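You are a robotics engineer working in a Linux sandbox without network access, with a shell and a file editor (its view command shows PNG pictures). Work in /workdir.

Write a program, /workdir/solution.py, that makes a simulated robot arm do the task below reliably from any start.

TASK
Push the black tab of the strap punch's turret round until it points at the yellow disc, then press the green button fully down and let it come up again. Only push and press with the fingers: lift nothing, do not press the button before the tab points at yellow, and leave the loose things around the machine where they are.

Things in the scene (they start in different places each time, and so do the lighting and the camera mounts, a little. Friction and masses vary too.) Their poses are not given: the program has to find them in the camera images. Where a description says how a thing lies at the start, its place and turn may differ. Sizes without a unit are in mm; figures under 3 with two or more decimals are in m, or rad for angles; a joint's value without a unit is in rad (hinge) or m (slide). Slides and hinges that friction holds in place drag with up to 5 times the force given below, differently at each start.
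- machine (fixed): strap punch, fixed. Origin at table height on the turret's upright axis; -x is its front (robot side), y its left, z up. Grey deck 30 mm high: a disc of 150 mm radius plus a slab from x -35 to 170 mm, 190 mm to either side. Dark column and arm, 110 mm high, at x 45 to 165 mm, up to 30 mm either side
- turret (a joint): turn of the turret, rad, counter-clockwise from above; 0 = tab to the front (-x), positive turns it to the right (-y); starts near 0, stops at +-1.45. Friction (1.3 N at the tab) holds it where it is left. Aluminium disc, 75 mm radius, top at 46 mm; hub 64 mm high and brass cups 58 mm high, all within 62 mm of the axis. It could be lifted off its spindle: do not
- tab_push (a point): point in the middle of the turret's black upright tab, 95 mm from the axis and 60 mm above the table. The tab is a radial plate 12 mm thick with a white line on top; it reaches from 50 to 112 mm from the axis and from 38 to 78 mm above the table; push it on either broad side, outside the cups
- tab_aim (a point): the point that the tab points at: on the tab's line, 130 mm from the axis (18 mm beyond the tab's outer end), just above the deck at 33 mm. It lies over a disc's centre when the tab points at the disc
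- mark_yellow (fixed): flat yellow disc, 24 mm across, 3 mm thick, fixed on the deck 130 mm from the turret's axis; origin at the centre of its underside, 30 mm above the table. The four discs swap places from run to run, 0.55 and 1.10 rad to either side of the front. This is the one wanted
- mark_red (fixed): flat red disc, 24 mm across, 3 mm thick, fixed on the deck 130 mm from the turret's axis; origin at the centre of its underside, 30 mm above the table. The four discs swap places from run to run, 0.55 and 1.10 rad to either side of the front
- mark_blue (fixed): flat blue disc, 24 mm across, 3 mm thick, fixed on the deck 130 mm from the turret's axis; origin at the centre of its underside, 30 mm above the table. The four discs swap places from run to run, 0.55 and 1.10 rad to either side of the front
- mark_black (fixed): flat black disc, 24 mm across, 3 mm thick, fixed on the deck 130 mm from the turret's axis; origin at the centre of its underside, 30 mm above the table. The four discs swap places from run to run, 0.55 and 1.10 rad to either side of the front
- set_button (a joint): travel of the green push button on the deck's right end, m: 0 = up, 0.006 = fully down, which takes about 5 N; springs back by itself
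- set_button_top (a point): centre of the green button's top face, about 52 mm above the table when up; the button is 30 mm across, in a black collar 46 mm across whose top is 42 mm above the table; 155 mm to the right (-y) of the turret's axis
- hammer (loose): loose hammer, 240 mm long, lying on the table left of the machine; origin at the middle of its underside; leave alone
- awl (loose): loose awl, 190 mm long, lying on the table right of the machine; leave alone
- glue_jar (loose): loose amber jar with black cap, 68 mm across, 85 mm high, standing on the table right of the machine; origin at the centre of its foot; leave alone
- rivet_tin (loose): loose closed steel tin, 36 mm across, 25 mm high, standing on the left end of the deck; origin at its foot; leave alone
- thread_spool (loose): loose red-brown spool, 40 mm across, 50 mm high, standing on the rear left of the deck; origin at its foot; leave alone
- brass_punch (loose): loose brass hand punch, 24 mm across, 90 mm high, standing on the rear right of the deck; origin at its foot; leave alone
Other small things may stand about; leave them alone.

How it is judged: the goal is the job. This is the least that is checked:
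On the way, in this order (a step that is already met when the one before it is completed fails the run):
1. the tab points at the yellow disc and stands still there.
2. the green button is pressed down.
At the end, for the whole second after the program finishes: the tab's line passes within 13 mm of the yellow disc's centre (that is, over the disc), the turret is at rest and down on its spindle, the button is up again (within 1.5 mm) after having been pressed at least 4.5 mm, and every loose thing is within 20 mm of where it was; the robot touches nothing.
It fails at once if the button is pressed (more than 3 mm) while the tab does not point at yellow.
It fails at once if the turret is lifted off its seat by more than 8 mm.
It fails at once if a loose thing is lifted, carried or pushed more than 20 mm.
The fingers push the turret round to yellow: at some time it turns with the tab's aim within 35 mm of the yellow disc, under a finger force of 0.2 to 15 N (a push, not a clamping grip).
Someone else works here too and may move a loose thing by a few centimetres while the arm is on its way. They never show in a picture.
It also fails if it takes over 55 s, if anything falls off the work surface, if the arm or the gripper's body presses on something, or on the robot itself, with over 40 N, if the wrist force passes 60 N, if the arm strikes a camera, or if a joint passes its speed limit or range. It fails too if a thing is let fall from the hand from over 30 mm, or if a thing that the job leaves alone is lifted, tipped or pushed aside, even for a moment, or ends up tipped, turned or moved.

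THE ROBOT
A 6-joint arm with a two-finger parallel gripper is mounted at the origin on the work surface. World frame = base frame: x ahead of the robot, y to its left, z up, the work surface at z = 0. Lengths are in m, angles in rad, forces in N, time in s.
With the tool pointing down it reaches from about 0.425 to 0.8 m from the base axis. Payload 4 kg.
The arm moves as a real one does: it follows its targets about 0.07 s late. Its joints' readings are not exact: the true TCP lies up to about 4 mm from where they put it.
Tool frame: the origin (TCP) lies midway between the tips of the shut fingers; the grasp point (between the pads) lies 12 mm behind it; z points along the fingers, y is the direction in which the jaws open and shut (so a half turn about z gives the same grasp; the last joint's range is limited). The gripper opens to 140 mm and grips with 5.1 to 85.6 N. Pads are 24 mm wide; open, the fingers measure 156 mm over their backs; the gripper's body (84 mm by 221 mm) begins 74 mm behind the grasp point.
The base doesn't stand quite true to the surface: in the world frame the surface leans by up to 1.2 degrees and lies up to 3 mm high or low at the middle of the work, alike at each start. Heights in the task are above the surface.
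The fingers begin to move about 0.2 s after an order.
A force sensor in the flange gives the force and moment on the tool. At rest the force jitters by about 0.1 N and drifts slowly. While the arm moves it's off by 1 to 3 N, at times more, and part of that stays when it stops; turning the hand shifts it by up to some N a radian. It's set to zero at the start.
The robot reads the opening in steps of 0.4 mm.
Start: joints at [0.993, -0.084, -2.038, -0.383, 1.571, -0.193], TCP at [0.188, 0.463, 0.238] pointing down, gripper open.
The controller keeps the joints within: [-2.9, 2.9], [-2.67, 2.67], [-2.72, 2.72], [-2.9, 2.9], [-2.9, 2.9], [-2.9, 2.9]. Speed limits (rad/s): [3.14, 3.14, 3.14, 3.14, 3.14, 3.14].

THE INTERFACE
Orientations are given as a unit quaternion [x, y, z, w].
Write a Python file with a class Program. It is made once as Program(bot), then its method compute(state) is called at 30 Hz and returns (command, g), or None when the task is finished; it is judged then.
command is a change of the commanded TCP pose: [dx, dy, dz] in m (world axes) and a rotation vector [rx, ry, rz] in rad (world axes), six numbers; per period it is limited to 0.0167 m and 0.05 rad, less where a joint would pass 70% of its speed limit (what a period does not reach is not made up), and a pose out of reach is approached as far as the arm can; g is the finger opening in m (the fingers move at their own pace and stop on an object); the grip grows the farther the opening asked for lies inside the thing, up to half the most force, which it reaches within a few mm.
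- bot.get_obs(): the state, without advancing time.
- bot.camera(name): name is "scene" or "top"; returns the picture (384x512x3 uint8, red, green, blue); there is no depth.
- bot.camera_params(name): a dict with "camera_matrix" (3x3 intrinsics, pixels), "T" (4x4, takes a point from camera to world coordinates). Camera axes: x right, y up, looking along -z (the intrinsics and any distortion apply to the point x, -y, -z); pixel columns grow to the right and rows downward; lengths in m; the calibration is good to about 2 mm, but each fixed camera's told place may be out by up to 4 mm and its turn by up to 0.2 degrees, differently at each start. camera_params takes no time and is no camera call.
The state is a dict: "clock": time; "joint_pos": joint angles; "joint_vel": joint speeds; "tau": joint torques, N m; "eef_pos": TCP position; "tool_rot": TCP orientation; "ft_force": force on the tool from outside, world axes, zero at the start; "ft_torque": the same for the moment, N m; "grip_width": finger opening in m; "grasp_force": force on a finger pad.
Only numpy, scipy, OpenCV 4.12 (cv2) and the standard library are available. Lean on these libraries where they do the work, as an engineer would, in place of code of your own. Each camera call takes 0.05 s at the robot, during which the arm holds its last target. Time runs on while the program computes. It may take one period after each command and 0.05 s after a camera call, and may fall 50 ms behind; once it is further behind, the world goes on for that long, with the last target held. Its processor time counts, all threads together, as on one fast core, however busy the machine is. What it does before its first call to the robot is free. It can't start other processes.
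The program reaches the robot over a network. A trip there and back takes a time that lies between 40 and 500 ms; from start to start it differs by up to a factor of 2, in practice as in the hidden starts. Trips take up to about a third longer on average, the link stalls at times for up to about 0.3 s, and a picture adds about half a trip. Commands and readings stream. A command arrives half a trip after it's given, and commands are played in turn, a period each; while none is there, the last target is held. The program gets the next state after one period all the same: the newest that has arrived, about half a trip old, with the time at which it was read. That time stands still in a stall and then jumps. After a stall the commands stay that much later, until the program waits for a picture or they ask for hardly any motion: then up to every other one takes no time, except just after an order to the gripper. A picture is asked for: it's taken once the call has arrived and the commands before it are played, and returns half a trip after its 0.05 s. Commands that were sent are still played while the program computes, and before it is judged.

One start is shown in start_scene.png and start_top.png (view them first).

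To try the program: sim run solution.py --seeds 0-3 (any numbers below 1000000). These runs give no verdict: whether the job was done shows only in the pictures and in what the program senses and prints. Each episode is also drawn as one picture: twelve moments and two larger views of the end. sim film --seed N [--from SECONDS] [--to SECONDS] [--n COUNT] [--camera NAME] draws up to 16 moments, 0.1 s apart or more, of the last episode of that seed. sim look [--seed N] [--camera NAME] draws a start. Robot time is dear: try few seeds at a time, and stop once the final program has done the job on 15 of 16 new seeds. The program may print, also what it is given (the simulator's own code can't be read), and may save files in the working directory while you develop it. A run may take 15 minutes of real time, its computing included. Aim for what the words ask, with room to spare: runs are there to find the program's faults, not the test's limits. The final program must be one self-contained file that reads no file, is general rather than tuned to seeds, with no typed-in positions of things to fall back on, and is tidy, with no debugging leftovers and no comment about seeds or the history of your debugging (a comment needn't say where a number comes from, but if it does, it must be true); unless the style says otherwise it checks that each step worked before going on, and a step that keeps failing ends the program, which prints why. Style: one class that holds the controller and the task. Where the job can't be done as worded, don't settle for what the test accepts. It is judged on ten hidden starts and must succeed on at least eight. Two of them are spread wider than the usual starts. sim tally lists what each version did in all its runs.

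View /workdir/start_scene.png

View /workdir/start_top.png

```bash
cd /workdir; ls -la; sim --help; sim run --help; sim look --help; sim film --help; nproc; python3 -V
```

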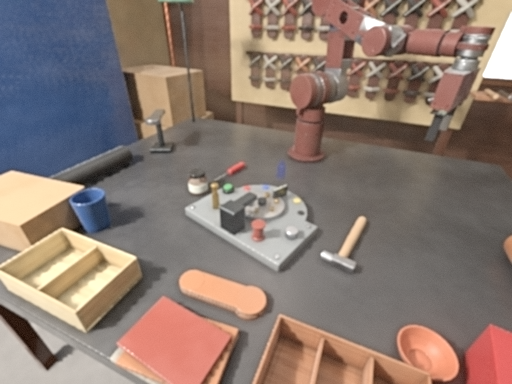

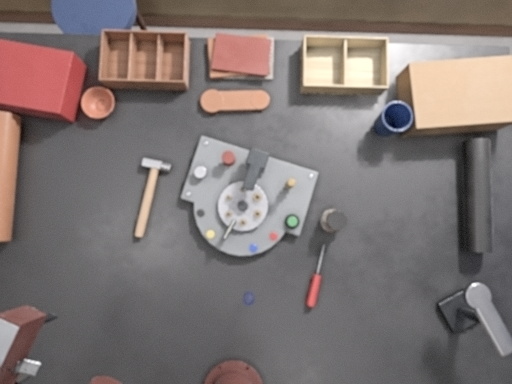

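```text
total 548
drwxr-xr-x  3 agent agent   4096 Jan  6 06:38 .
drwxr-xr-x 23 root  root    4096 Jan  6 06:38 ..
drwxr-xr-x  2 agent agent   4096 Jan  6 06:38 pics
-rw-r--r--  1 agent agent 287703 Jan  1  1970 start_scene.png
-rw-r--r--  1 agent agent 254729 Jan  1  1970 start_top.png
usage: sim [-h] {run,look,film,tally} ...

positional arguments:
  {run,look,film,tally}

options:
  -h, --help            show this help message and exit
usage: sim run [-h] [--seeds SEEDS] [--film] program

positional arguments:
  program

options:
  -h, --help     show this help message and exit
  --seeds SEEDS
  --film
usage: sim look [-h] [--seed SEED] [--camera CAMERA]

options:
  -h, --help       show this help message and exit
  --seed SEED
  --camera CAMERA
usage: sim film [-h] [--seed SEED] [--from START] [--to STOP] [--n N]
                [--camera CAMERA]

options:
  -h, --help       show this help message and exit
  --seed SEED
  --from START
  --to STOP
  --n N
  --camera CAMERA
4
Python 3.13.15
```

```bash
cd /workdir; mkdir -p data; cat > probe.py <<'E'
import numpy as np, pickle, time, os
class Program:
    def __init__(s, bot):
        s.bot=bot
    def compute(s, st):
        d={'st':st}
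        for n in ('top','scene'):
            d[n]=[s.bot.camera(n) for _ in range(2)]
            d[n+'_p']=s.bot.camera_params(n)
        d['st2']=s.bot.get_obs()
        k=len(os.listdir('/workdir/data'))
        pickle.dump(d,open('/workdir/data/p%d_%d.pkl'%(k,time.time()*1000%100000),'wb'))
        print(st,d['st2']['clock'],d['top_p'],d['scene_p'])
        return None
E
sim run probe.py --seeds 0-1; ls -la data pics; sim look --seed 5 --camera top; sim tally
```

```text
seed 0: ran (1.9 s)
  peaks (forces smoothed over 0.04 s; joint_speed as a share of its limit): {'wrist_N': 0.08, 'joint_speed': 0.0}
  printed:
    {'clock': 0.0, 'joint_pos': array([ 0.9925061 , -0.08378146, -2.04716628, -0.37859614,  1.57088023,
           -0.19251284]), 'joint_vel': array([-0.00083214, -0.0001343 , -0.00110079, -0.00128237, -0.00225496,
           -0.00010104]), 'tau': array([ 5.69157566e-02, -2.65196413e+01,  2.56025024e+01, -6.06461365e+00,
           -2.81146083e-02,  8.56816624e-03]), 'eef_pos': array([0.18552667, 0.45928434, 0.23265274]), 'tool_rot': array([ 0.82952176,  0.55843058, -0.0064602 ,  0.00268575]), 'ft_force': array([0., 0., 0.]), 'ft_torque': array([-3.60222632e-05, -5.06844752e-04,  3.06595662e-04]), 'grasp_force': 0.0, 'grip_width': 0.14052499999999998} 0.575 {'camera_matrix': array([[393.24658483,   0.        , 250.03998771],
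           [  0.        , 393.24658483, 192.96904024],
           [  0.        ,   0.        ,   1.        ]]), 'T': array([[-0.00591384,  0.99677796, -0.07999202,  0.48247536],
           [-0.99981616, -0.00735296, -0.01770814, -0.05438865],
           [-0.01823926,  0.07987259,  0.9966382 ,  1.19985198],
           [ 0.        ,  0.        ,  0.        ,  1.        ]])} {'camera_matrix': array([[264.94599304,   0.        , 254.12392507],
           [  0.        , 264.94599304, 195.78776983],
           [  0.        ,   0.        ,   1.        ]]), 'T': array([[-0.38854291, -0.535537  ,  0.749823  ,  1.21623324],
           [ 0.92110551, -0.24735734,  0.30063097,  0.24320724],
           [ 0.02447522,  0.80747413,  0.58939503,  0.56962118],
           [ 0.        ,  0.        ,  0.        ,  1.        ]])}
seed 1: ran (1.76 s)
  peaks (forces smoothed over 0.04 s; joint_speed as a share of its limit): {'wrist_N': 0.08, 'joint_speed': 0.0}
  printed:
    {'clock': 0.0, 'joint_pos': array([ 0.99251199, -0.08377606, -2.04717451, -0.37860201,  1.5708819 ,
           -0.19249724]), 'joint_vel': array([-0.00158589,  0.00039704, -0.00094003, -0.0008741 , -0.00015752,
            0.00085002]), 'tau': array([ 6.16146203e-02, -2.65480553e+01,  2.56132268e+01, -6.06139573e+00,
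           -4.17024482e-03,  2.00790971e-02]), 'eef_pos': array([0.18552252, 0.45928402, 0.23264722]), 'tool_rot': array([ 0.82952445,  0.55842653, -0.00646406,  0.00268657]), 'ft_force': array([0., 0., 0.]), 'ft_torque': array([0.00587462, 0.00391619, 0.00221362]), 'grasp_force': 0.0, 'grip_width': 0.14052499999999998} 0.4417 {'camera_matrix': array([[393.24658483,   0.        , 250.03998771],
           [  0.        , 393.24658483, 192.96904024],
           [  0.        ,   0.        ,   1.        ]]), 'T': array([[-0.02017437,  0.99577513, -0.0895817 ,  0.46739563],
           [-0.9995609 , -0.02203344, -0.01981253, -0.04503674],
           [-0.02170262,  0.08914266,  0.9957824 ,  1.22266442],
           [ 0.        ,  0.        ,  0.        ,  1.        ]])} {'camera_matrix': array([[264.94599304,   0.        , 254.12392507],
           [  0.        , 264.94599304, 195.78776983],
           [  0.        ,   0.        ,   1.        ]]), 'T': array([[-0.3487017 , -0.52554444,  0.77602201,  1.2182377 ],
           [ 0.93688489, -0.21804794,  0.27331631,  0.2219607 ],
           [ 0.02557013,  0.82234916,  0.56840833,  0.53272315],
           [ 0.        ,  0.        ,  0.        ,  1.        ]])}
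2 run
data:
total 4624
drwxr-xr-x 2 agent agent    4096 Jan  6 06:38 .
drwxr-xr-x 4 agent agent    4096 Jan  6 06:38 ..
-rw-r--r-- 1 agent agent 2361364 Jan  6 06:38 p0_9459.pkl
-rw-r--r-- 1 agent agent 2361364 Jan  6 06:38 p1_9548.pkl

pics:
total 8
drwxr-xr-x 2 agent agent 4096 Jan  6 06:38 .
drwxr-xr-x 4 agent agent 4096 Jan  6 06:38 ..
picture: /workdir/pics/look_1.png
version 1, probe.py: 2 runs, on seeds 0-1; peak wrist force 0 N, highest fall 0 mm, largest shift of a thing to be left alone 0 mm
The program as it stands hasn't run.
```

```bash
cd /workdir; cat > v.py <<'E'
import pickle,glob,cv2,numpy as np
rows=[]
for f in sorted(glob.glob('data/p*.pkl')):
    d=pickle.load(open(f,'rb'))
    print(d['top_p'].keys(), np.std(d['top'][0].astype(float)-d['top'][1]))
    r=[]
    for n in ('top','scene'):
        im=d[n][0]
        c=im[110:290,160:350] if n=='top' else im[130:310,160:350]
        r.append(cv2.resize(c,None,fx=4,fy=4,interpolation=cv2.INTER_CUBIC))
    rows.append(np.hstack(r))
cv2.imwrite('pics/v.png',np.vstack(rows)[...,::-1])
print(cv2.imread('pics/look_1.png').shape)
E
python3 v.py
```

View /workdir/pics/v.png

View /workdir/pics/look_1.png

```text
dict_keys(['camera_matrix', 'T']) 2.813559542402959
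dict_keys(['camera_matrix', 'T']) 2.4768159188753303
(384, 512, 3)
```

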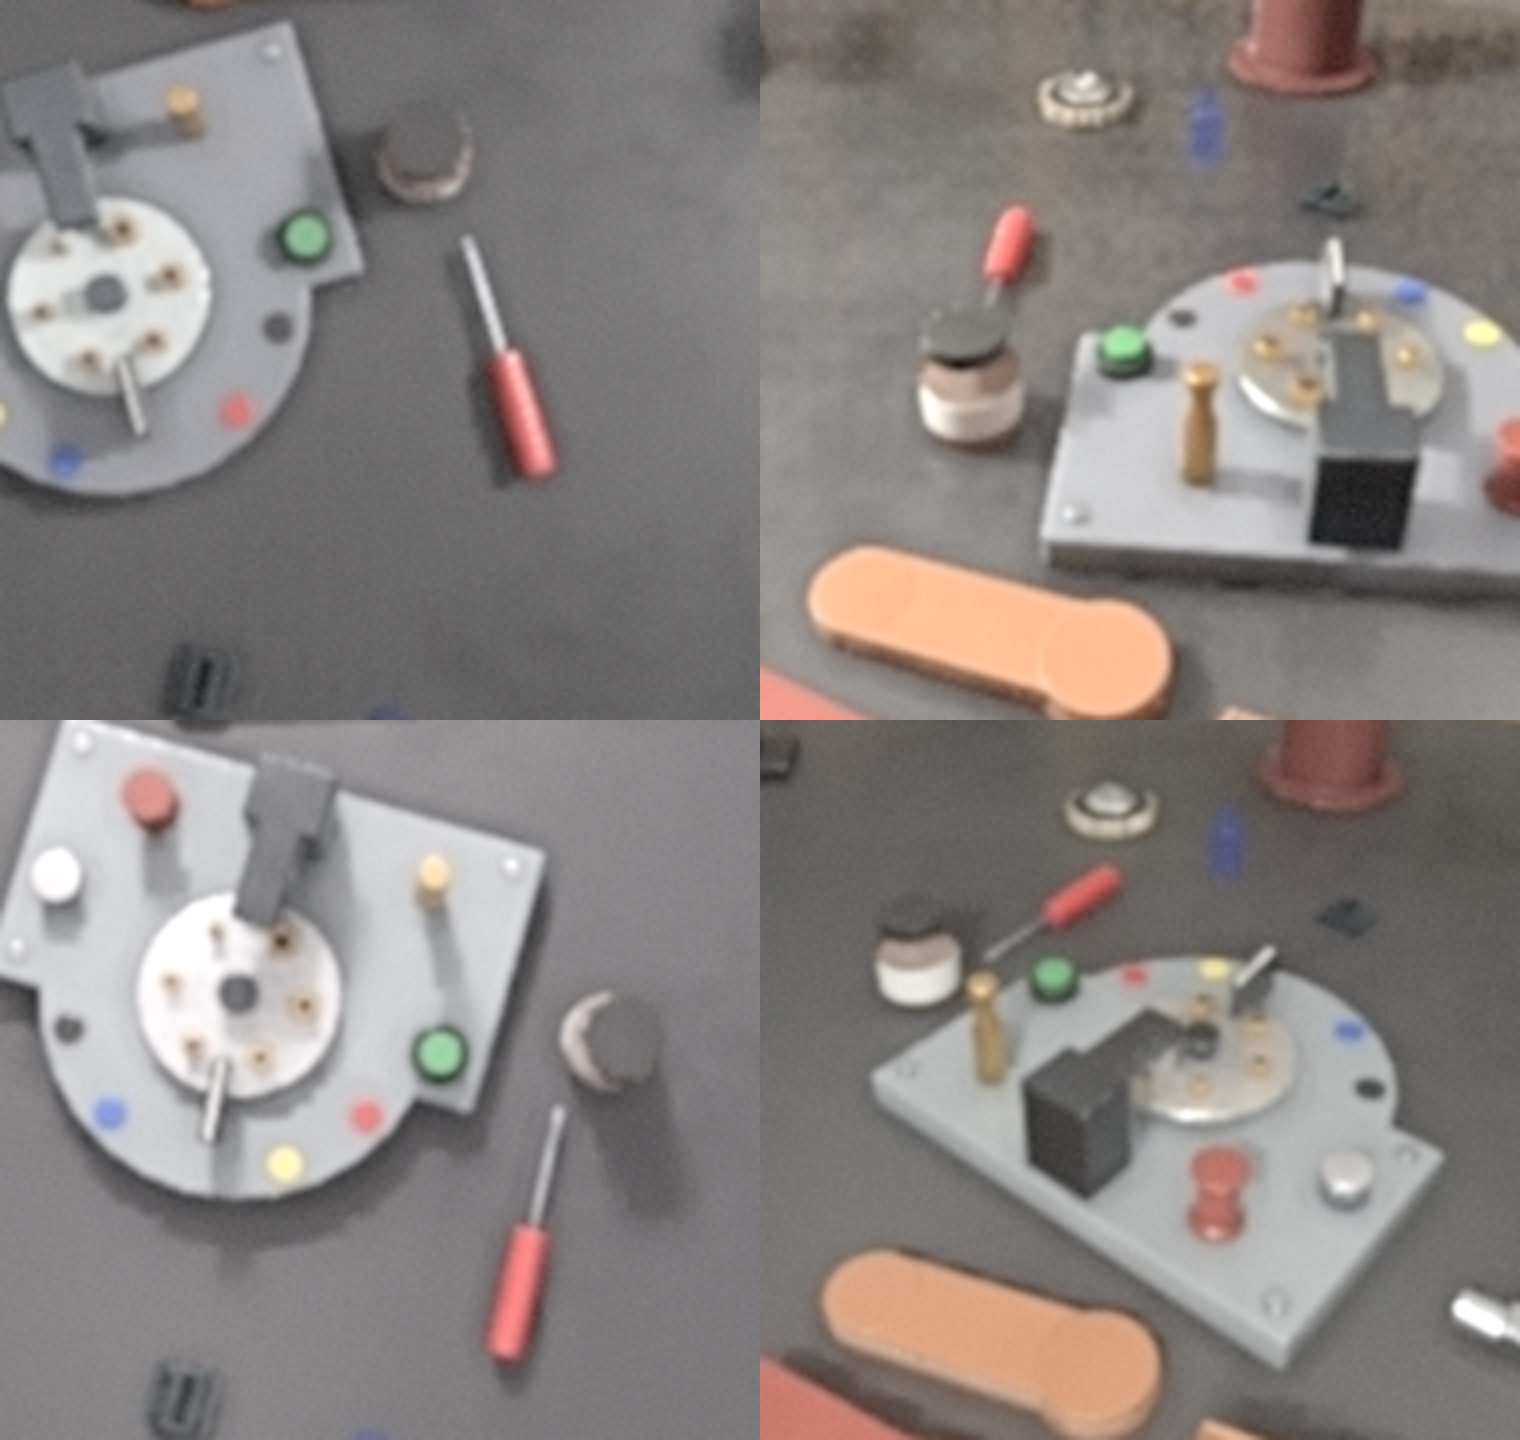

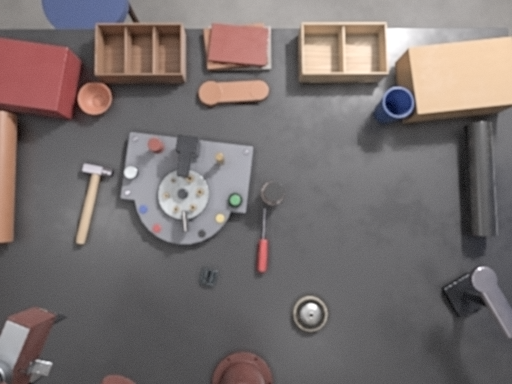

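```bash
cd /workdir; mkdir -p look; time (for s in $(seq 100 147); do p=$(sim look --seed $s --camera top | awk '{print $2}'); mv $p look/top_$s.png; done); ls look | wc -l
cat > v.py <<'E'
import glob,cv2,numpy as np
ims=[cv2.imread(f)[90:330,100:380] for f in sorted(glob.glob('look/top*'))]
cv2.imwrite('pics/v.png',np.vstack([np.hstack(ims[i*7:i*7+7]) for i in range(6)]))
E
python3 v.py
```

View /workdir/pics/v.png

```text
48

real	1m43.382s
user	0m1.533s
sys	0m0.372s
```

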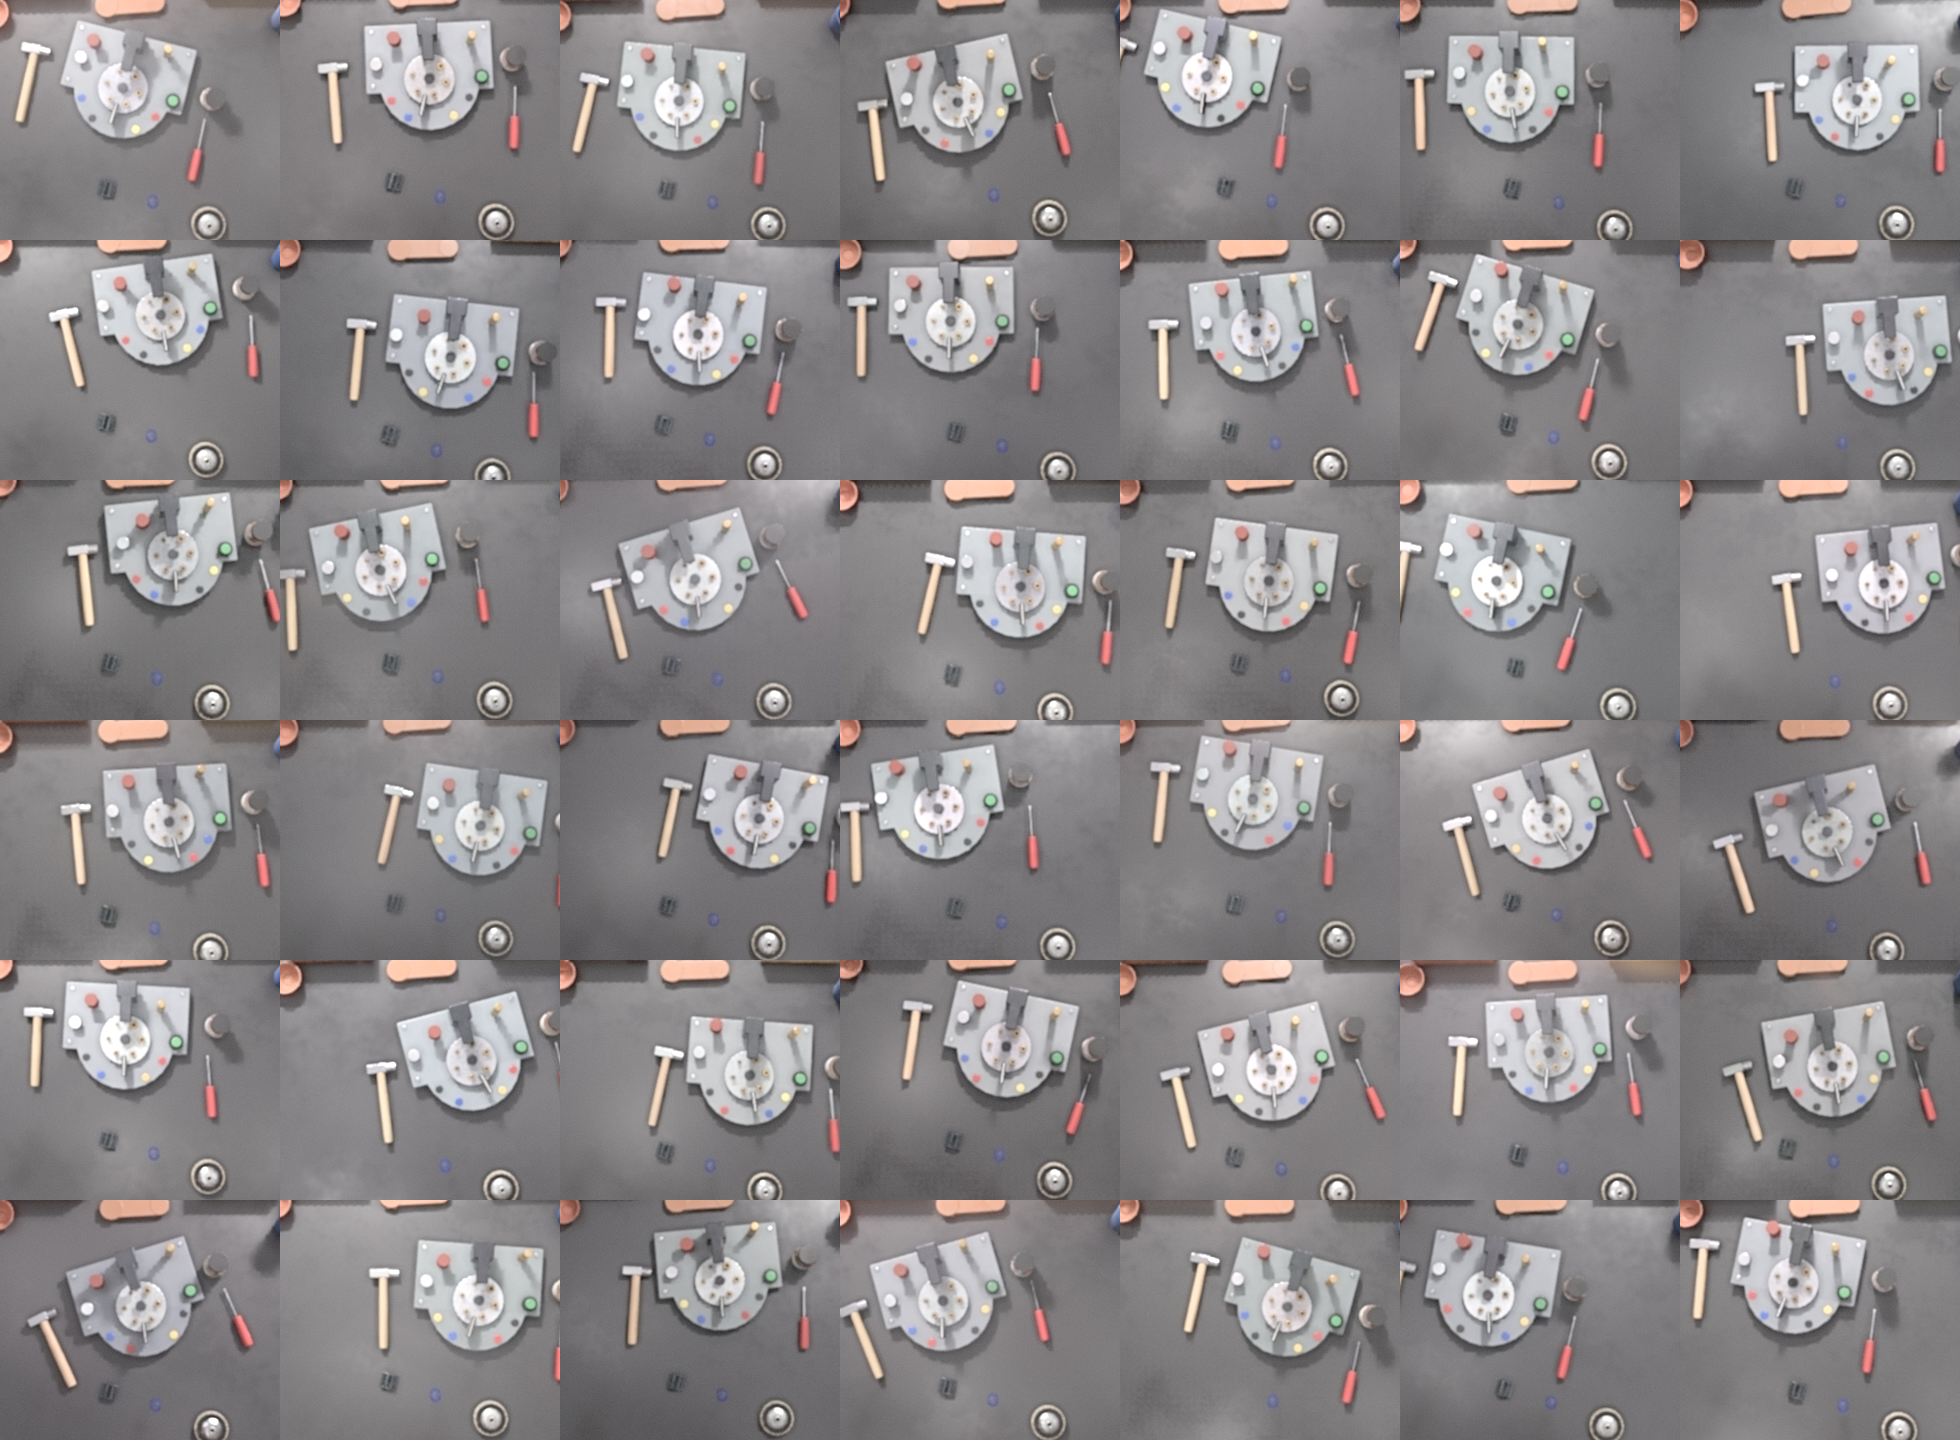

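```bash
cd /workdir; cat > vis0.py <<'E'
import pickle,glob,cv2,numpy as np
from scipy import ndimage
def unproj(p,uv,z):
    K,T=p['camera_matrix'],p['T']
    d=T[:3,:3]@np.array([(uv[0]-K[0,2])/K[0,0],-(uv[1]-K[1,2])/K[1,1],-1])
    return T[:3,3]+d*(z-T[2,3])/d[2]
HUES=dict(green=145,yellow=98,red=28,blue=285)
def blobs(im,hue):
    lab=cv2.cvtColor(im.astype(np.float32)/255,cv2.COLOR_RGB2Lab)
    ab=lab[...,1]+1j*lab[...,2]
    ab=ab-np.median(ab.real)-1j*np.median(ab.imag)
    ab=ndimage.gaussian_filter(ab,0.8)*np.exp(-1j*np.radians(hue))
    m=(ab.real>10)&(abs(np.angle(ab))<np.radians(28))
    n,l,st,c=cv2.connectedComponentsWithStats(m.astype(np.uint8))
    out=[]
    for i in range(1,n):
        if 8<st[i,4]<200:
            v=ab[l==i]; w=(l==i)*(ab.real-10)
            out.append((ndimage.center_of_mass(w)[::-1],st[i,4],abs(v).max(),np.degrees(np.angle(v.sum()))+hue))
    return out
for f in sorted(glob.glob('data/p*.pkl')):
    d=pickle.load(open(f,'rb'))
    for n in ('top','scene'):
        im=np.mean(d[n],0)
        for c,h in HUES.items():
            for uv,a,s,hh in blobs(im,h):
                P=unproj(d[n+'_p'],uv,.052 if c=='green' else .033)
                if .3<P[0]<.8 and abs(P[1])<.3: print(n,c,np.round(uv,1),a,round(s),round(hh),np.round(P*1000,1))
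    print()
E
python3 vis0.py
```

```text
top green [236.  168.7] 113 30 149 [647.   19.1  52. ]
top yellow [205.2 135.6] 52 21 77 [755.3 113.4  33. ]
top yellow [190.3 167.2] 17 14 79 [657.7 160.1  33. ]
top yellow [156.  213.3] 69 28 104 [518.8 265.9  33. ]
top red [219.  212.3] 75 35 19 [517.8  74.   33. ]
top blue [175.8 225.2] 78 29 281 [481.4 205.3  33. ]
scene green [250.4 215.8] 113 41 159 [660.9  16.2  52. ]
scene green [338.6 212.8] 21 24 120 [549.2 252.9  52. ]
scene yellow [295.  209.1] 11 14 82 [555.6 124.8  33. ]
scene yellow [340.3 213. ] 49 29 117 [521.4 259.1  33. ]
scene yellow [286.8 217.2] 27 16 83 [604.1 111.   33. ]
scene yellow [321.6 219.2] 14 13 88 [573.6 209.9  33. ]
scene yellow [269.9 224. ] 34 23 75 [652.3  73.6  33. ]
scene yellow [295.6 227.8] 29 17 82 [640.9 146.5  33. ]
scene yellow [269.  242.5] 56 20 74 [724.9  94.   33. ]
scene red [280.1 199.9] 36 31 9 [525.4  68.1  33. ]
scene blue [322.2 202.5] 100 37 272 [487.5 198.7  33. ]

top green [269.7 192.9] 136 35 149 [574.4 -91.4  52. ]
top yellow [268. 149.] 76 25 87 [708.3 -88.4  33. ]
top yellow [230.3 164.9] 17 14 81 [661.1  24.9  33. ]
top yellow [235.5 181. ] 26 16 82 [612.2   9.5  33. ]
top yellow [224.6 193.8] 16 14 81 [574.2  42.2  33. ]
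top yellow [230.8 220.7] 79 31 105 [494.1  23.9  33. ]
top red [196.9 128.9] 172 29 31 [771.8 125.8  33. ]
top red [251.2 208.5] 75 38 22 [529.8 -36.8  33. ]
top blue [186.9 207.8] 84 36 280 [533.2 154.5  33. ]
scene green [233.  193.4] 92 33 158 [575.1 -90.1  52. ]
scene yellow [273.2 191.7] 40 23 112 [483.   20.9  33. ]
scene yellow [216.2 206. ] 153 21 89 [ 637.  -120.5   33. ]
scene red [253.  193.2] 31 24 14 [521.  -40.2  33. ]
scene blue [307.  207.3] 72 31 270 [519.7 151.3  33. ]
```

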